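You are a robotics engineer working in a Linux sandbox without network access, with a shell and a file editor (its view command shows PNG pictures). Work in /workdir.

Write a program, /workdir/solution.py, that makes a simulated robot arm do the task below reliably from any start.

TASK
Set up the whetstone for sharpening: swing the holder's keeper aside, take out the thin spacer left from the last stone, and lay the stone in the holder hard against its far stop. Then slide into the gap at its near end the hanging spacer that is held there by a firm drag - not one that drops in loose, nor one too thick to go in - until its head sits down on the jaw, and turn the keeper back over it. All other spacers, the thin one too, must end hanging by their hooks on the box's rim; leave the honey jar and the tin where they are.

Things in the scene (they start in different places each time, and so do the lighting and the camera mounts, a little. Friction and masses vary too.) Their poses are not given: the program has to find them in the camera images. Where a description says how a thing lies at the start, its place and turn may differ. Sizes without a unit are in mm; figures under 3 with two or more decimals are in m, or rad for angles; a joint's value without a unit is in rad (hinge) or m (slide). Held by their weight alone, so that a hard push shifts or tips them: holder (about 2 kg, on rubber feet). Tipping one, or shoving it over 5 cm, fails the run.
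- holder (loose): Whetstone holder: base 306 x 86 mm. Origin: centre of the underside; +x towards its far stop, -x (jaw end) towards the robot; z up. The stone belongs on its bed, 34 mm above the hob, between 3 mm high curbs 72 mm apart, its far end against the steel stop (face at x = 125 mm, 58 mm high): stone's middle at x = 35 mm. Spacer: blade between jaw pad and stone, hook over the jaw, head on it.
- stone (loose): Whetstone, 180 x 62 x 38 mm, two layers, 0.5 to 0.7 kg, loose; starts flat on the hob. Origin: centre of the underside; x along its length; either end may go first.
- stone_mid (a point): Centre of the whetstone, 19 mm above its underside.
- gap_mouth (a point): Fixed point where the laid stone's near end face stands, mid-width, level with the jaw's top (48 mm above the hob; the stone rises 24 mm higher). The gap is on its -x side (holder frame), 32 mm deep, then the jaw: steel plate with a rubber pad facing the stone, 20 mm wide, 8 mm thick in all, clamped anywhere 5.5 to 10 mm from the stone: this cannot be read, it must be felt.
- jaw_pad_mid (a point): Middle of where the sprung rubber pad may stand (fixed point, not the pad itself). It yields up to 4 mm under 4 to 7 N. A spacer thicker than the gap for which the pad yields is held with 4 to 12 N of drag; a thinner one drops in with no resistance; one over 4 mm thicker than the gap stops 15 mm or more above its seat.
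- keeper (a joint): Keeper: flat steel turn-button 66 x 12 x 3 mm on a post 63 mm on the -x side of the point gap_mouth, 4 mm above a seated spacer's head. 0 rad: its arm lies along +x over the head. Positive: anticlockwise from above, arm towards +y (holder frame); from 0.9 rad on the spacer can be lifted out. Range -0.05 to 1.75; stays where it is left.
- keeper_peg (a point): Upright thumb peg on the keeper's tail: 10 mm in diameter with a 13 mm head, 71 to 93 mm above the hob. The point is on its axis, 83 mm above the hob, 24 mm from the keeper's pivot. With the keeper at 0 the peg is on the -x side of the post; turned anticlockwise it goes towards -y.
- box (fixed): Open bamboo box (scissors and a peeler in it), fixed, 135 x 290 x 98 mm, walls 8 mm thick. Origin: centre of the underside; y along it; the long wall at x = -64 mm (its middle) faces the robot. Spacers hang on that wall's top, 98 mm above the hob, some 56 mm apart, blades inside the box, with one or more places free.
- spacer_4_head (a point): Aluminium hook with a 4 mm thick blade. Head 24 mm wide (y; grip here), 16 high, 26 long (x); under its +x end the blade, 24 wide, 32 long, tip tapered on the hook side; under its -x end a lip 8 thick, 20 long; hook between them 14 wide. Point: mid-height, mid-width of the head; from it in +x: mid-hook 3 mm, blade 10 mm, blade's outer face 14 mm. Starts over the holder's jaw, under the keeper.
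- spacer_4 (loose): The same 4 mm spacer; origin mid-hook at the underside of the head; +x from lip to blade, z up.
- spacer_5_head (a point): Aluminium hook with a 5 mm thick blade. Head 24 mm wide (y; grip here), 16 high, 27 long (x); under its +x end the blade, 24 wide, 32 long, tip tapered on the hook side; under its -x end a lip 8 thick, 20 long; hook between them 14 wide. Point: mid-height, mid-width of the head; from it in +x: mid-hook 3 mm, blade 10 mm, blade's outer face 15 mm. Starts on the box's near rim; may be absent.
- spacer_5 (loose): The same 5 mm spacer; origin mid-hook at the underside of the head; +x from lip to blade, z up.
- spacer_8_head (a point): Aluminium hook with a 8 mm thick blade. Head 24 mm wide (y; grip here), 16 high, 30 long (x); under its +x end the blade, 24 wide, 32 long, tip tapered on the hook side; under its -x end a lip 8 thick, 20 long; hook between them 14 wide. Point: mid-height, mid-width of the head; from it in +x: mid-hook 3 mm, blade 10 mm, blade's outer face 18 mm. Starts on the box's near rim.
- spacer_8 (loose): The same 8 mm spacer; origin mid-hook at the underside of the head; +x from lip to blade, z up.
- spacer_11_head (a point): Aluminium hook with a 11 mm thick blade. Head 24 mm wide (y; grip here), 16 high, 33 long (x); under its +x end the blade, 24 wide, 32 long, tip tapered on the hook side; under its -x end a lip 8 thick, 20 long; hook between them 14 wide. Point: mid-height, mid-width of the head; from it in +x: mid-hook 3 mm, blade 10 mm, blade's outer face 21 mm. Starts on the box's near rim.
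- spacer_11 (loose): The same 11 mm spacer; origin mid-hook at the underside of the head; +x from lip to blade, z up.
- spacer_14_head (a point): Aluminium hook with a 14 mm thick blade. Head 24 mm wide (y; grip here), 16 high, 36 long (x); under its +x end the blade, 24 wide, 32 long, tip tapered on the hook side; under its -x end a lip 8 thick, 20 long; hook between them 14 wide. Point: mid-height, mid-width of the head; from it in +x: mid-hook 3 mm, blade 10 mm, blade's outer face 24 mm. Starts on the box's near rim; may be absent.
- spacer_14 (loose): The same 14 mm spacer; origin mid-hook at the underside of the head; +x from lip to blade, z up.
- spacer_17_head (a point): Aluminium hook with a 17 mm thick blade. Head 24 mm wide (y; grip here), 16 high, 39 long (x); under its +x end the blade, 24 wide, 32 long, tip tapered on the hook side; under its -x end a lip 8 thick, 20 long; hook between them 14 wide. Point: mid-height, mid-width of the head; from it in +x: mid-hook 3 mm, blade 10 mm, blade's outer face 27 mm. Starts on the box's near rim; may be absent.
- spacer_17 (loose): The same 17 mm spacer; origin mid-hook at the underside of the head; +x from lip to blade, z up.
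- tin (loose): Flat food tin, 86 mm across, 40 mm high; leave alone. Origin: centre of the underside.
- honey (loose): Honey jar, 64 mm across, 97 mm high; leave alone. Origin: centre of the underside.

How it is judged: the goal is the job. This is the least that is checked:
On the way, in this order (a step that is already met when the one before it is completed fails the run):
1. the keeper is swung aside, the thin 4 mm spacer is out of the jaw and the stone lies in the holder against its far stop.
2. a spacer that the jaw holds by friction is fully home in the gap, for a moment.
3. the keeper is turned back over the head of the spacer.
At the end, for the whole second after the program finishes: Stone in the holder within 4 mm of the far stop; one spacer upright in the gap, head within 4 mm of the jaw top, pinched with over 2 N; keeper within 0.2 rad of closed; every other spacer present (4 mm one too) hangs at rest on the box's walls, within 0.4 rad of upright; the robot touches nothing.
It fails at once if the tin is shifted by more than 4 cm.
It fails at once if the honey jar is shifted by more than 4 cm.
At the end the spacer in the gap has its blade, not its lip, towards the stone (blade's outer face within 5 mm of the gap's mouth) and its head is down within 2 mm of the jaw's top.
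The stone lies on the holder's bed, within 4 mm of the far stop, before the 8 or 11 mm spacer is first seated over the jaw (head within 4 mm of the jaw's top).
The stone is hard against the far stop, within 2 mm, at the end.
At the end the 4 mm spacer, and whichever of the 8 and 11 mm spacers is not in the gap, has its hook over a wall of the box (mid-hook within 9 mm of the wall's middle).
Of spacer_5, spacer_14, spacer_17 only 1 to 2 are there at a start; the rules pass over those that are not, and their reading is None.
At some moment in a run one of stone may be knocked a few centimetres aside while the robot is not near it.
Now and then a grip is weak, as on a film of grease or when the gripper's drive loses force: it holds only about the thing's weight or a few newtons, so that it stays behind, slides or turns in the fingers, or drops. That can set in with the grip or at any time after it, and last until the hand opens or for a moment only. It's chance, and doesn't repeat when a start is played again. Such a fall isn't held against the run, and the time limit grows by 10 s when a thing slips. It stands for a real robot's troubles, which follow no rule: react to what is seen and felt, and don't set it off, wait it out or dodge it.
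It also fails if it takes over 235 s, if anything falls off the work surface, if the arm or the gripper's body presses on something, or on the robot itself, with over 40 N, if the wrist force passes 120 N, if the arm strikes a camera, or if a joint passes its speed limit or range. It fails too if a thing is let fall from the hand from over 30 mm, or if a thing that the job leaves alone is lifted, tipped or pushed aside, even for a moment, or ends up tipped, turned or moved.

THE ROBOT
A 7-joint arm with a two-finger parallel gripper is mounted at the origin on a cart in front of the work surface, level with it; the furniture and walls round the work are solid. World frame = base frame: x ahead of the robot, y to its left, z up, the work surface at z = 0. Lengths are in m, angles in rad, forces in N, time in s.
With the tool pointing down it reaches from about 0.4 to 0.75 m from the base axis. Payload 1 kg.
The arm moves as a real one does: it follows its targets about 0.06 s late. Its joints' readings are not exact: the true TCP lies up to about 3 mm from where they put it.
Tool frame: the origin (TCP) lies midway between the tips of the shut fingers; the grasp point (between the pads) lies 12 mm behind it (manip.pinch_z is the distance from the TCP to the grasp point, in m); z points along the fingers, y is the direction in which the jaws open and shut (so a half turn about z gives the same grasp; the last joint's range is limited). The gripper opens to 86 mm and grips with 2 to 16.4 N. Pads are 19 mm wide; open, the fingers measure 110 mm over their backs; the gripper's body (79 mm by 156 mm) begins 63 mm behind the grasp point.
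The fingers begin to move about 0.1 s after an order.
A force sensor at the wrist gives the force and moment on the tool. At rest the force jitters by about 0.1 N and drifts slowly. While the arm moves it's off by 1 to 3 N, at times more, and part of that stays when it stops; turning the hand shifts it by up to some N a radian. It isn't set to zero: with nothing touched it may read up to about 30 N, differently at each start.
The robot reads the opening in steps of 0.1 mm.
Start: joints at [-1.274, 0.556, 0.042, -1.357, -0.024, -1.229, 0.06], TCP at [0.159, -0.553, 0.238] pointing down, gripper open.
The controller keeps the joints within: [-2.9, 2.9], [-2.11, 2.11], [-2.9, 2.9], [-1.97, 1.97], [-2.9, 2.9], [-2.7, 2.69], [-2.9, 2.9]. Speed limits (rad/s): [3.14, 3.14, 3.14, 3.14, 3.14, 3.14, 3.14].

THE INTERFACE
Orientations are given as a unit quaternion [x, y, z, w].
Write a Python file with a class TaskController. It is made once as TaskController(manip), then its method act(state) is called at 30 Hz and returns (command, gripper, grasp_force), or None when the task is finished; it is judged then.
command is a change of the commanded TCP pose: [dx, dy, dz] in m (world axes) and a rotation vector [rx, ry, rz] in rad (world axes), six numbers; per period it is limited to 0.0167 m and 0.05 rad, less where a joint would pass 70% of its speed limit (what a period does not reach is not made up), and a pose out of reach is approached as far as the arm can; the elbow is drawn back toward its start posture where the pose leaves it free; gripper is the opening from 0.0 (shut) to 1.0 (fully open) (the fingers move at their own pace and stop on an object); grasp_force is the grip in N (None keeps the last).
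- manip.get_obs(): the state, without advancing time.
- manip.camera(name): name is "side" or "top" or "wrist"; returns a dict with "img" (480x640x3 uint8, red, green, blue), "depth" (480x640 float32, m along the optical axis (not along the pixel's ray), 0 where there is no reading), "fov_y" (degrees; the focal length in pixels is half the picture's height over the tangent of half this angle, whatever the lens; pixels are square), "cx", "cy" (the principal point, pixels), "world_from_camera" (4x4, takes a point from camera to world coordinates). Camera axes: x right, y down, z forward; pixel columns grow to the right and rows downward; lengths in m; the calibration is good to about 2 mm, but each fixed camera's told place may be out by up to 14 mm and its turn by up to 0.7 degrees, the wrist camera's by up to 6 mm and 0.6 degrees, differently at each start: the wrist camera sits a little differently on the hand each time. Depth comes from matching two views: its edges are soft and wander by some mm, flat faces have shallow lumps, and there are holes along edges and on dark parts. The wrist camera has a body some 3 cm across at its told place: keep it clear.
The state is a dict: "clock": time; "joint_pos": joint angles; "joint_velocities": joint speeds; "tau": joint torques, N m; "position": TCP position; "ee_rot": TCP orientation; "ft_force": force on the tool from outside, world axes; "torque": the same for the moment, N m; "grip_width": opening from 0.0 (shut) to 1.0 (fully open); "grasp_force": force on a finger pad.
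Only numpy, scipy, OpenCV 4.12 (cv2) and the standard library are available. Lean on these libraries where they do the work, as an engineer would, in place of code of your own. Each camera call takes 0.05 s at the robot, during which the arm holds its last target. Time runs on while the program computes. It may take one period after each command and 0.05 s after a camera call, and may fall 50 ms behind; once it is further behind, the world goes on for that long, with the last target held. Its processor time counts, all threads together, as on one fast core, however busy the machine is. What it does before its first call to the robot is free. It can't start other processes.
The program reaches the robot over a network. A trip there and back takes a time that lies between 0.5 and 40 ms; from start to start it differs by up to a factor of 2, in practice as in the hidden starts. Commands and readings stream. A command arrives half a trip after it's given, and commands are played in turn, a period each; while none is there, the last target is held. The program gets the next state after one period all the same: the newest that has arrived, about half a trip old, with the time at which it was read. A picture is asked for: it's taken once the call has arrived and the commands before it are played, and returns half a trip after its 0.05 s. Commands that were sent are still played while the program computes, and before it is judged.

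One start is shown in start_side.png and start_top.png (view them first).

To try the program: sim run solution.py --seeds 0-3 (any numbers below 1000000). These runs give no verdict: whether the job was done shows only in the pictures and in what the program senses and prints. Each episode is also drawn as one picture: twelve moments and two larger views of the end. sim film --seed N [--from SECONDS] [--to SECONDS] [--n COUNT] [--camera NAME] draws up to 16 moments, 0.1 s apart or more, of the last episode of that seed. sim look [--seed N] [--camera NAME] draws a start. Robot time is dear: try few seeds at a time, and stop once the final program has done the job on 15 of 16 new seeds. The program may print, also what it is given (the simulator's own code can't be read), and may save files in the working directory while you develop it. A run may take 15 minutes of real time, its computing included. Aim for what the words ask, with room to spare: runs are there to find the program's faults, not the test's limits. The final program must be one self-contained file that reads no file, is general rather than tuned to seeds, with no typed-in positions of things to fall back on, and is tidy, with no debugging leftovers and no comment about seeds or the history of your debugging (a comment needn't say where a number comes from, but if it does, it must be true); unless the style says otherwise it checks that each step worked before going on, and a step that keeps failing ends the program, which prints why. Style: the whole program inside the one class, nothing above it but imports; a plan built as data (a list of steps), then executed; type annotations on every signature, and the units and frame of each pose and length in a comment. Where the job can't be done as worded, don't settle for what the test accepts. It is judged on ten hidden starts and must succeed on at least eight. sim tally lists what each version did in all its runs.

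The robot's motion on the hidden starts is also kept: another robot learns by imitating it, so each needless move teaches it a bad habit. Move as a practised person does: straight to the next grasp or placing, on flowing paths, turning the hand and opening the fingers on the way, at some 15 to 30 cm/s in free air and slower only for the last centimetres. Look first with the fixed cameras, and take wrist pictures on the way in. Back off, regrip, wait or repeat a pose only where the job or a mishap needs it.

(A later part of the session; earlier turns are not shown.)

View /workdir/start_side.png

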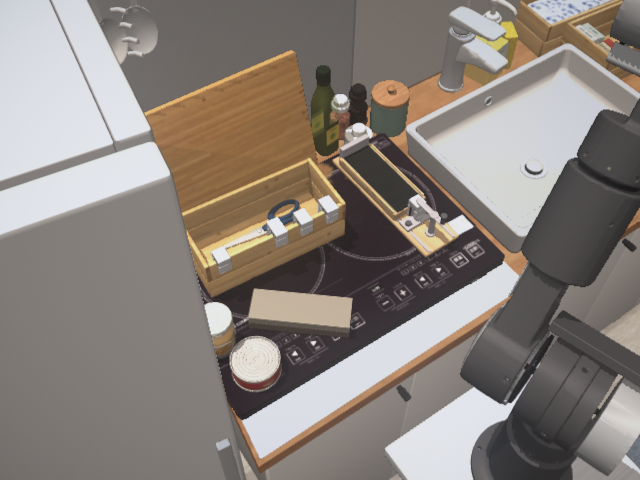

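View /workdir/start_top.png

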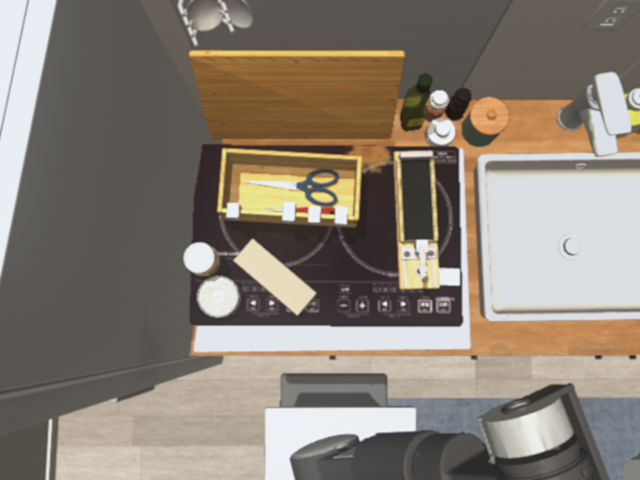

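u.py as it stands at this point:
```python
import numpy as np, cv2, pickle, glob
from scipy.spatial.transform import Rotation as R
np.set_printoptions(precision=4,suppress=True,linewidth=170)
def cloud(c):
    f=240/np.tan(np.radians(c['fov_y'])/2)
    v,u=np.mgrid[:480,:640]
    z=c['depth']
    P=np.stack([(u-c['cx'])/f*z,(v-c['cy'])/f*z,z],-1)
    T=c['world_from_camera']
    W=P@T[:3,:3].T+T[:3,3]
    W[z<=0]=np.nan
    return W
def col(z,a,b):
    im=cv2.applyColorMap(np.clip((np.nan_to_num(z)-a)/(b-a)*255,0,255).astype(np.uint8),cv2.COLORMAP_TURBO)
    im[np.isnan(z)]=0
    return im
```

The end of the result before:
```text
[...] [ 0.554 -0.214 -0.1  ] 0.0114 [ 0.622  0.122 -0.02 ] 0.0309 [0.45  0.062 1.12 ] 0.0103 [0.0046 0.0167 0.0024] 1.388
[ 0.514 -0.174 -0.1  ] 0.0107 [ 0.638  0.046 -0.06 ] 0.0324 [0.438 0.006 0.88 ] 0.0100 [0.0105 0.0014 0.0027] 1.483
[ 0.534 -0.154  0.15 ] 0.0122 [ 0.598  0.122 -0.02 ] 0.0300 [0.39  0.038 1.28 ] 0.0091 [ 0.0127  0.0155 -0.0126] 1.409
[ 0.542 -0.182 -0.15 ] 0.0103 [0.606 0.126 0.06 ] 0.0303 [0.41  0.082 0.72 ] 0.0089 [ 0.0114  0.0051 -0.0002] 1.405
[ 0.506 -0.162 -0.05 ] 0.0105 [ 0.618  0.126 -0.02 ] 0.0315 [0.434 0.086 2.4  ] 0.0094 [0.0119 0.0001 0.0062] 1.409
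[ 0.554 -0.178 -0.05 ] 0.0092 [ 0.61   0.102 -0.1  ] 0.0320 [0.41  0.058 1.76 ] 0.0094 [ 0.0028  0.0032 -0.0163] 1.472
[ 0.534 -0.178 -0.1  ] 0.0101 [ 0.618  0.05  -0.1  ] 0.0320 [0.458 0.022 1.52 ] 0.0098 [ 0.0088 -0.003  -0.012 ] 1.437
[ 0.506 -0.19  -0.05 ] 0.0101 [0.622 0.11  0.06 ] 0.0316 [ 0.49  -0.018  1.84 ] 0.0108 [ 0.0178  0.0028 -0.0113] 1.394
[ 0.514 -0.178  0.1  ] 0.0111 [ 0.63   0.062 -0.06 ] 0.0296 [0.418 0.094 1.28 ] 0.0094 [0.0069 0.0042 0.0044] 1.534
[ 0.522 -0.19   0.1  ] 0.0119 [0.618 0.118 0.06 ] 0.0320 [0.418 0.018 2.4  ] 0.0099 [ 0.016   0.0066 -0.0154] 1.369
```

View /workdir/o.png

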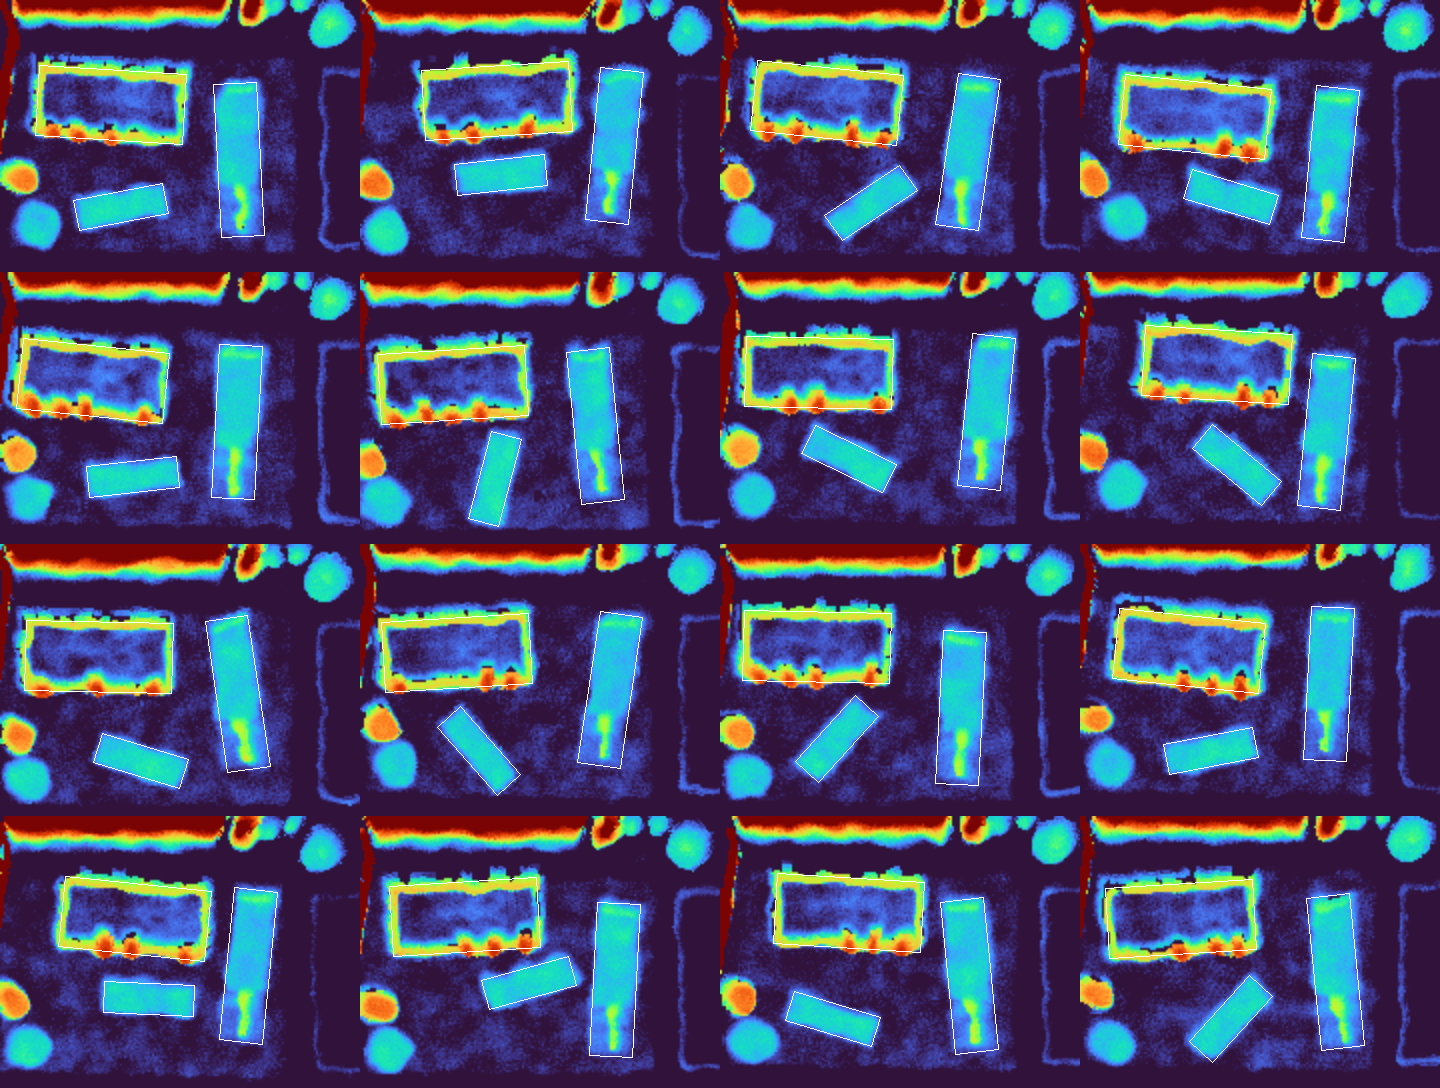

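```bash
cd /workdir; cat > probe1.py <<'E'
import numpy as np, pickle, os, sys, cv2
sys.path.insert(0,'/workdir')
from scipy.spatial.transform import Rotation as R
exec(open('/workdir/coarse.py').read())
cv2.setNumThreads(1)
def rot(y): return R.from_euler('z',y)*R.from_euler('x',np.pi)
def at(p,x,y,z):
    c,s=np.cos(p[2]),np.sin(p[2]);return np.array([p[0]+c*x-s*y,p[1]+s*x+c*y,z])
class TaskController:
    def __init__(s, manip):
        s.m=manip;s.g=s.run();s.log=[];s.pics=[];s.grip=1.
    def act(s, st):
        s.st=st
        if s.log==[]: s.p=st['position'].copy();s.r=R.from_quat(st['ee_rot'])
        s.log.append((st,s.p.copy(),s.r.as_quat()))
        r=next(s.g,None)
        if r is None: pickle.dump((s.log,s.pics,s.f),open(f'/workdir/d/p1_{os.getpid()}.pkl','wb'))
        return r
    def move(s,p,y,T,snap=None):
        p0,r0=s.p.copy(),s.r;w=(rot(y)*r0.inv()).as_rotvec();n=int(T*30)
        for i in range(1,n+1):
            t=i/n;u=t*t*(3-2*t)
            pn=p0+(p-p0)*u;rn=R.from_rotvec(w*u)*r0
            c=np.r_[pn-s.p,(rn*s.r.inv()).as_rotvec()];s.p,s.r=pn,rn
            yield c,s.grip,8.
            if snap and i==n//2: s.snap(snap)
    def wait(s,n):
        for i in range(n): yield np.zeros(6),s.grip,8.
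    def snap(s,name,cam='wrist'):
        a=s.st;c=s.m.camera(cam);s.pics.append((name,c,a,s.m.get_obs()))
    def run(s):
        s.snap('top','top');s.snap('start')
        f,_,_=find(s.pics[0][1]);s.f=f
        h,b,t=f['holder'][0],f['box'][0],f['stone'][0]
        yield from s.move(at(h,-.06,0,.22),h[2],2.5);yield from s.wait(10);s.snap('h22');s.snap('side','side')
        yield from s.move(at(h,-.10,0,.14),h[2],.8,'hmov');yield from s.wait(10);s.snap('h14')
        yield from s.move(at(h,-.13,0,.125),h[2]-.6,.8);yield from s.wait(10);s.snap('hrot')
        yield from s.move(at(h,.03,0,.15),h[2],1);yield from s.wait(10);s.snap('hfar')
        yield from s.move(at(b,-.08,0,.27),b[2],1.5,'bmov');yield from s.wait(10);s.snap('b27')
        s.grip=.5
        yield from s.move(at(b,-.07,0,.16),b[2],1.);yield from s.wait(10);s.snap('b16');s.snap('side','side')
        s.grip=1
        y=(t[2]+np.pi/2+.3)%np.pi-np.pi/2-.3
        yield from s.move(at(t,0,0,.17),y,1.8);yield from s.wait(10);s.snap('s17');s.snap('side','side')
E
sim run probe1.py --seeds 0-1; ls d pics; cat > v1.py <<'E'
from u import *
import sys
f=sorted(glob.glob('d/p1_*'))[int(sys.argv[1])]
log,pics,fd=pickle.load(open(f,'rb'))
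ims=[]
for n,c,a,b in pics:
    T=np.eye(4);T[:3,:3]=R.from_quat(b['ee_rot']).as_matrix();T[:3,3]=b['position']
    print(n,round(a['clock'],3),round(b['clock'],3),a['position'],b['position'],(np.linalg.inv(T)@c['world_from_camera'])[:3,3],b['joint_pos'],b['ft_force'])
    if n not in('top','side','start'): ims.append(c['img'][...,::-1])
cv2.imwrite('o.png',np.vstack([np.hstack(ims[i:i+3]) for i in range(0,9,3)]))
ims=[col(cloud(c)[...,2],-.01,.13) for n,c,a,b in pics if n in('h14','b27','b16')]
cv2.imwrite('o2.png',np.vstack([np.hstack(ims),np.hstack([c['img'][...,::-1] for n,c,a,b in pics if n=='side'])]))
for st,p,q in log[::6]: print(round(st['clock'],3),(st['position']-p)*1000,(R.from_quat(st['ee_rot'])*R.from_quat(q).inv()).as_rotvec(),st['ft_force'].round(1),round(st['grip_width'],3))
E
python3 v1.py 0
```

View /workdir/o.png

View /workdir/o2.png

```text
seed 0: ran (14.44 s, 0.45 s of it while the program computed)
  peaks (forces smoothed over 0.04 s; joint_speed as a share of its limit): {'wrist_N': 5.55, 'joint_speed': 0.29}
seed 1: ran (14.46 s, 0.46 s of it while the program computed)
  peaks (forces smoothed over 0.04 s; joint_speed as a share of its limit): {'wrist_N': 5.24, 'joint_speed': 0.38}
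seed 0 drawn, picture: /workdir/pics/film_18_0.png
seed 1 drawn, picture: /workdir/pics/film_18_1.png
2 run
d:
p0_0_941.pkl
p0_10_1064.pkl
p0_11_1067.pkl
p0_12_1090.pkl
p0_13_1093.pkl
p0_14_1096.pkl
p0_15_1109.pkl
p0_1_939.pkl
p0_2_942.pkl
p0_3_940.pkl
p0_4_1028.pkl
p0_5_1026.pkl
p0_6_1025.pkl
p0_7_1030.pkl
p0_8_1058.pkl
p0_9_1061.pkl
p1_1189.pkl
p1_1190.pkl

pics:
film_18_0.png
film_18_1.png
look_1.png
look_2.png
look_3.png
look_4.png
top 0.0 0.058 [ 0.1589 -0.5489  0.2355] [ 0.1588 -0.5489  0.2355] [-0.5507 -0.3277 -1.1502] [-1.2746  0.5558  0.0435 -1.3655 -0.0216 -1.2294  0.0603] [ 3.3557  6.0175 -9.9385]
start 0.0 0.125 [ 0.1589 -0.5489  0.2355] [ 0.1591 -0.5488  0.2355] [ 0.0841 -0.0066 -0.1448] [-1.2743  0.5558  0.0437 -1.3655 -0.0215 -1.2293  0.0603] [ 3.3661  5.8394 -9.9299]
h22 3.408 3.483 [ 0.4828 -0.1768  0.2231] [ 0.4827 -0.177   0.2231] [ 0.0841 -0.007  -0.1448] [-0.4473  0.4081  0.203  -1.6444 -0.0927 -1.0893 -0.0685] [ 1.911   5.7905 -9.8543]
side 3.408 3.55 [ 0.4828 -0.1768  0.2231] [ 0.4827 -0.1769  0.223 ] [-0.724  -0.5718 -0.9168] [-0.4467  0.4083  0.2022 -1.6442 -0.0921 -1.0892 -0.0688] [ 2.0819  5.7421 -9.9062]
hmov 3.95 4.017 [ 0.4698 -0.1753  0.1946] [ 0.4641 -0.1741  0.185 ] [ 0.0881 -0.0066 -0.1522] [-0.4168  0.4252  0.1485 -1.743  -0.0754 -0.9702 -0.0885] [  1.6427   6.4807 -11.1665]
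h14 4.75 4.817 [ 0.4423 -0.1705  0.1428] [ 0.4418 -0.1703  0.1424] [ 0.0843 -0.0067 -0.1451] [-0.374   0.4586  0.0788 -1.8434 -0.0481 -0.8347 -0.121 ] [  2.1139   5.6995 -10.3484]
hrot 5.95 6.025 [ 0.4143 -0.1663  0.1284] [ 0.4141 -0.1661  0.1283] [ 0.0842 -0.0068 -0.1449] [-0.2386  0.481  -0.1156 -1.8864  0.0691 -0.7701  0.3588] [  2.894    6.2407 -10.0332]
hfar 7.358 7.425 [ 0.571  -0.19    0.1512] [ 0.5715 -0.19    0.1513] [ 0.0839 -0.0068 -0.1447] [-0.3491  0.6729  0.1162 -1.4096 -0.0841 -1.0575 -0.0688] [  2.19     5.7901 -10.4597]
bmov 8.158 8.225 [ 0.5536 -0.0618  0.2045] [ 0.5507 -0.0425  0.2126] [ 0.087   0.0086 -0.1385] [-0.0989  0.5103  0.1032 -1.5112 -0.0597 -1.1105  0.0629] [ 0.3567  7.4258 -8.5545]
b27 9.325 9.392 [0.5263 0.1169 0.2746] [0.5263 0.1168 0.2749] [ 0.0842 -0.0069 -0.1445] [ 0.181   0.4281  0.1284 -1.4547 -0.0627 -1.2514  0.2582] [  1.9846   5.6269 -10.0482]
b16 10.725 10.792 [0.5359 0.118  0.1633] [0.5354 0.1179 0.1629] [ 0.0844 -0.0068 -0.1451] [ 0.2223  0.5668  0.0625 -1.5759 -0.0448 -0.993   0.2397] [ 1.6015  5.2503 -9.9982]
side 10.725 10.867 [0.5359 0.118  0.1633] [0.5356 0.118  0.1631] [-0.6587 -0.4206 -0.9753] [ 0.2224  0.5667  0.0623 -1.5757 -0.0447 -0.9928  0.2395] [ 2.0607  5.596  -9.8186]
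s17 13.0 13.067 [0.4092 0.078  0.1733] [0.409  0.0779 0.1734] [ 0.0842 -0.0067 -0.1447] [ 0.2727  0.3352 -0.0354 -1.9419  0.0183 -0.8558 -0.492 ] [ 2.6282  5.052  -9.9203]
side 13.0 13.133 [0.4092 0.078  0.1733] [0.409  0.078  0.1734] [-0.1375 -0.6873 -0.9613] [ 0.273   0.3352 -0.0358 -1.9418  0.0185 -0.8557 -0.4922] [ 2.2786  5.0332 -9.6596]
0.0 [0. 0. 0.] [0. 0. 0.] [  3.2   6.  -10. ] 1.0
0.775 [-5.1291 -6.4768  1.7744] [-0.0043 -0.0006 -0.0169] [ 2.   5.5 -9.8] 1.0
0.975 [ -8.6101 -10.9585   3.2336] [-0.0075 -0.0003 -0.028 ] [  2.1   5.7 -10.4] 1.0
1.175 [ -9.4954 -13.7297   3.7548] [-0.0083 -0.0019 -0.034 ] [  3.1   5.3 -10.1] 1.0
1.375 [-11.5524 -16.0356   4.2532] [-0.0087 -0.0029 -0.0411] [  2.7   6.9 -11.1] 1.0
1.575 [-12.8281 -17.5302   4.6746] [-0.0088 -0.0042 -0.0456] [  2.3   6.3 -10.1] 1.0
1.775 [-13.4168 -18.243    5.0016] [-0.0086 -0.0057 -0.0476] [  2.3   7.  -10.4] 1.0
1.975 [-13.3706 -18.1773   5.1919] [-0.008  -0.0071 -0.0473] [  2.6   5.2 -10.1] 1.0
2.175 [-12.6528 -17.3225   5.2424] [-0.0072 -0.0083 -0.0446] [  1.5   6.  -10.1] 1.0
2.375 [-12.4117 -15.0262   6.5372] [-0.0079 -0.0104 -0.0391] [  1.7   5.7 -10. ] 1.0
2.575 [-11.2192 -12.2816   6.772 ] [-0.0081 -0.0127 -0.0314] [ 1.9  5.7 -9.7] 1.0
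2.775 [-8.2512 -9.2508  6.5115] [-0.007  -0.0124 -0.0211] [  2.7   6.4 -11. ] 1.0
2.975 [-3.1668 -5.87    4.0205] [-0.004  -0.0097 -0.0086] [  2.5   5.7 -10.2] 1.0
3.175 [ 1.1237 -1.8467  3.1491] [-0.0048 -0.0086  0.0073] [  2.3   6.  -10.5] 1.0
3.375 [ 0.0211 -3.8098  3.0744] [-0.0044 -0.0081  0.001 ] [  2.    5.6 -10.1] 1.0
3.717 [ 5.1665 -5.1335 10.8436] [-0.0054 -0.0136 -0.0005] [ 2.5  5.6 -9.6] 1.0
3.917 [ 6.7669 -5.1989 14.2923] [-0.0047 -0.012  -0.0006] [  2.5   6.  -10.7] 1.0
4.183 [ 8.3381 -5.3477 14.914 ] [-0.0064 -0.0167  0.0006] [ 2.5  4.9 -9.8] 1.0
4.383 [ 3.1285 -4.4658  7.0707] [-0.0041 -0.0104 -0.0002] [  1.4   6.  -10.7] 1.0
4.583 [ 0.8251 -4.0017  3.5758] [-0.0043 -0.0101  0.    ] [ 2.7  5.6 -9.8] 1.0
4.85 [-1.2205 -3.2048  2.3595] [-0.0027 -0.006   0.0028] [  2.2   5.5 -10.3] 1.0
5.05 [ 3.2292 -4.434   4.7175] [-0.0044 -0.0089  0.0549] [  2.5   5.5 -10.1] 1.0
5.25 [ 6.3704 -5.0706  6.3498] [-0.0072 -0.0116  0.0758] [ 2.3  4.4 -9.9] 1.0
5.45 [ 5.4949 -4.7269  5.835 ] [-0.0084 -0.01    0.0597] [ 2.2  6.  -9.8] 1.0
5.65 [ 2.7367 -4.1515  4.3596] [-0.0087 -0.0088  0.0089] [ 2.2  6.2 -9.9] 1.0
5.85 [ 1.3586 -3.7822  3.6199] [-0.0081 -0.007   0.0014] [  2.9   6.1 -10.3] 1.0
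6.125 [-3.9222 -2.9464  2.4899] [-0.0076 -0.0056 -0.0161] [  2.7   6.2 -10. ] 1.0
6.325 [-15.255   -1.4505   0.1746] [-0.0066 -0.0027 -0.0516] [ 1.7  5.5 -9. ] 1.0
6.525 [-18.6927  -0.7032  -1.0377] [-0.0051 -0.0026 -0.0645] [  1.5   4.8 -10.4] 1.0
6.725 [-16.7598  -0.8821  -1.6592] [-0.0035 -0.003  -0.0585] [ 3.2  5.6 -9.5] 1.0
6.925 [-9.7129 -1.8891 -1.6493] [-0.002  -0.0031 -0.0337] [ 2.   6.1 -9.4] 1.0
7.125 [-2.0672 -2.9423 -0.2859] [-0.0015 -0.0025 -0.0033] [ 2.   5.9 -9.8] 1.0
7.325 [-1.1516 -3.4267  0.8431] [-0.0022 -0.0041  0.0002] [  2.5   5.8 -10.1] 1.0
7.592 [  0.5739 -13.4971  -2.2349] [-0.0033 -0.005  -0.0072] [  2.2   4.9 -11.1] 1.0
7.792 [  3.5253 -18.158   -2.775 ] [-0.0027 -0.0096 -0.0095] [  2.4   6.  -10.1] 1.0
7.992 [  4.1133 -21.8478  -3.5132] [-0.003  -0.0107 -0.011 ] [  1.    4.6 -10.5] 1.0
8.258 [ 3.3332 -7.2887  3.5807] [ 0.0001 -0.0174  0.004 ] [ 2.   9.9 -8.4] 1.0
8.458 [  3.4296 -23.8982  -4.1334] [-0.001  -0.0118 -0.0177] [ 3.3  8.2 -8.5] 1.0
8.658 [ -1.0179 -21.4608  -4.3973] [-0.0018 -0.003  -0.0173] [  2.2   4.  -10.9] 1.0
8.858 [ -1.7156 -13.584   -1.4963] [-0.0016 -0.0035 -0.0103] [  1.5   5.6 -10.8] 1.0
9.058 [-1.0682 -3.3394  2.6765] [-0.0007 -0.0074  0.0002] [  1.6   5.8 -10.1] 1.0
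9.258 [-0.2212 -3.0967  4.0639] [-0.0022 -0.0107  0.0004] [ 1.9  5.6 -9.8] 1.0
9.525 [-0.6698 -4.0532  9.908 ] [-0.0021 -0.0118 -0.0006] [ 1.5  5.4 -9.9] 0.992
9.725 [ 0.9854 -3.3022 14.7519] [-0.0003 -0.0146 -0.0007] [  2.    5.5 -10.5] 0.631
9.925 [ 0.282  -3.3917 15.1555] [-0.001  -0.0115 -0.0005] [  2.2   5.9 -10.4] 0.502
10.125 [ 0.2421 -3.3346 12.7766] [-0.0013 -0.0101 -0.0003] [  2.6   6.2 -10.8] 0.501
10.325 [ 0.0862 -3.4602  6.6466] [-0.0016 -0.0082 -0.0003] [  2.3   5.6 -10.2] 0.501
10.525 [ 0.2797 -3.6928  3.0546] [-0.0017 -0.0091 -0.0004] [ 2.1  5.6 -9.8] 0.501
10.725 [-0.1889 -3.8093  3.2609] [-0.0018 -0.0092 -0.0003] [ 2.2  5.4 -9.7] 0.501
11.067 [ 3.8301 -2.6552  2.4908] [-0.0011 -0.0104 -0.0118] [ 3.   5.9 -9.7] 0.6
11.267 [ 4.0051 -1.6489 -0.2391] [-0.0023 -0.0042 -0.0217] [ 1.9  5.7 -9.7] 0.967
11.467 [ 5.4287 -0.8275  0.7975] [-0.0025 -0.0062 -0.0287] [  2.    5.4 -11.1] 1.0
11.667 [ 6.415  -2.6571  1.3395] [-0.0034 -0.0072 -0.0366] [ 2.1  4.8 -9.7] 1.0
11.867 [ 6.6032 -2.6749  1.7297] [-0.002  -0.0076 -0.0376] [  1.2   5.1 -10.1] 1.0
12.067 [ 6.0742 -2.7517  2.1272] [-0.0007 -0.0078 -0.0346] [  2.5   4.7 -10.3] 1.0
12.267 [ 5.2633 -1.6276  2.2983] [ 0.003  -0.0077 -0.0259] [  1.6   5.3 -10.4] 1.0
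12.467 [ 3.3961 -3.0103  2.7053] [ 0.0036 -0.0078 -0.0176] [ 1.8  5.7 -9.8] 1.0
12.667 [ 0.6704 -3.7632  2.9813] [ 0.0038 -0.0078 -0.004 ] [  1.6   4.7 -10.2] 1.0
12.867 [-0.3553 -3.8221  3.1655] [ 0.0042 -0.0081 -0.0003] [  2.2   5.  -10. ] 1.0
```

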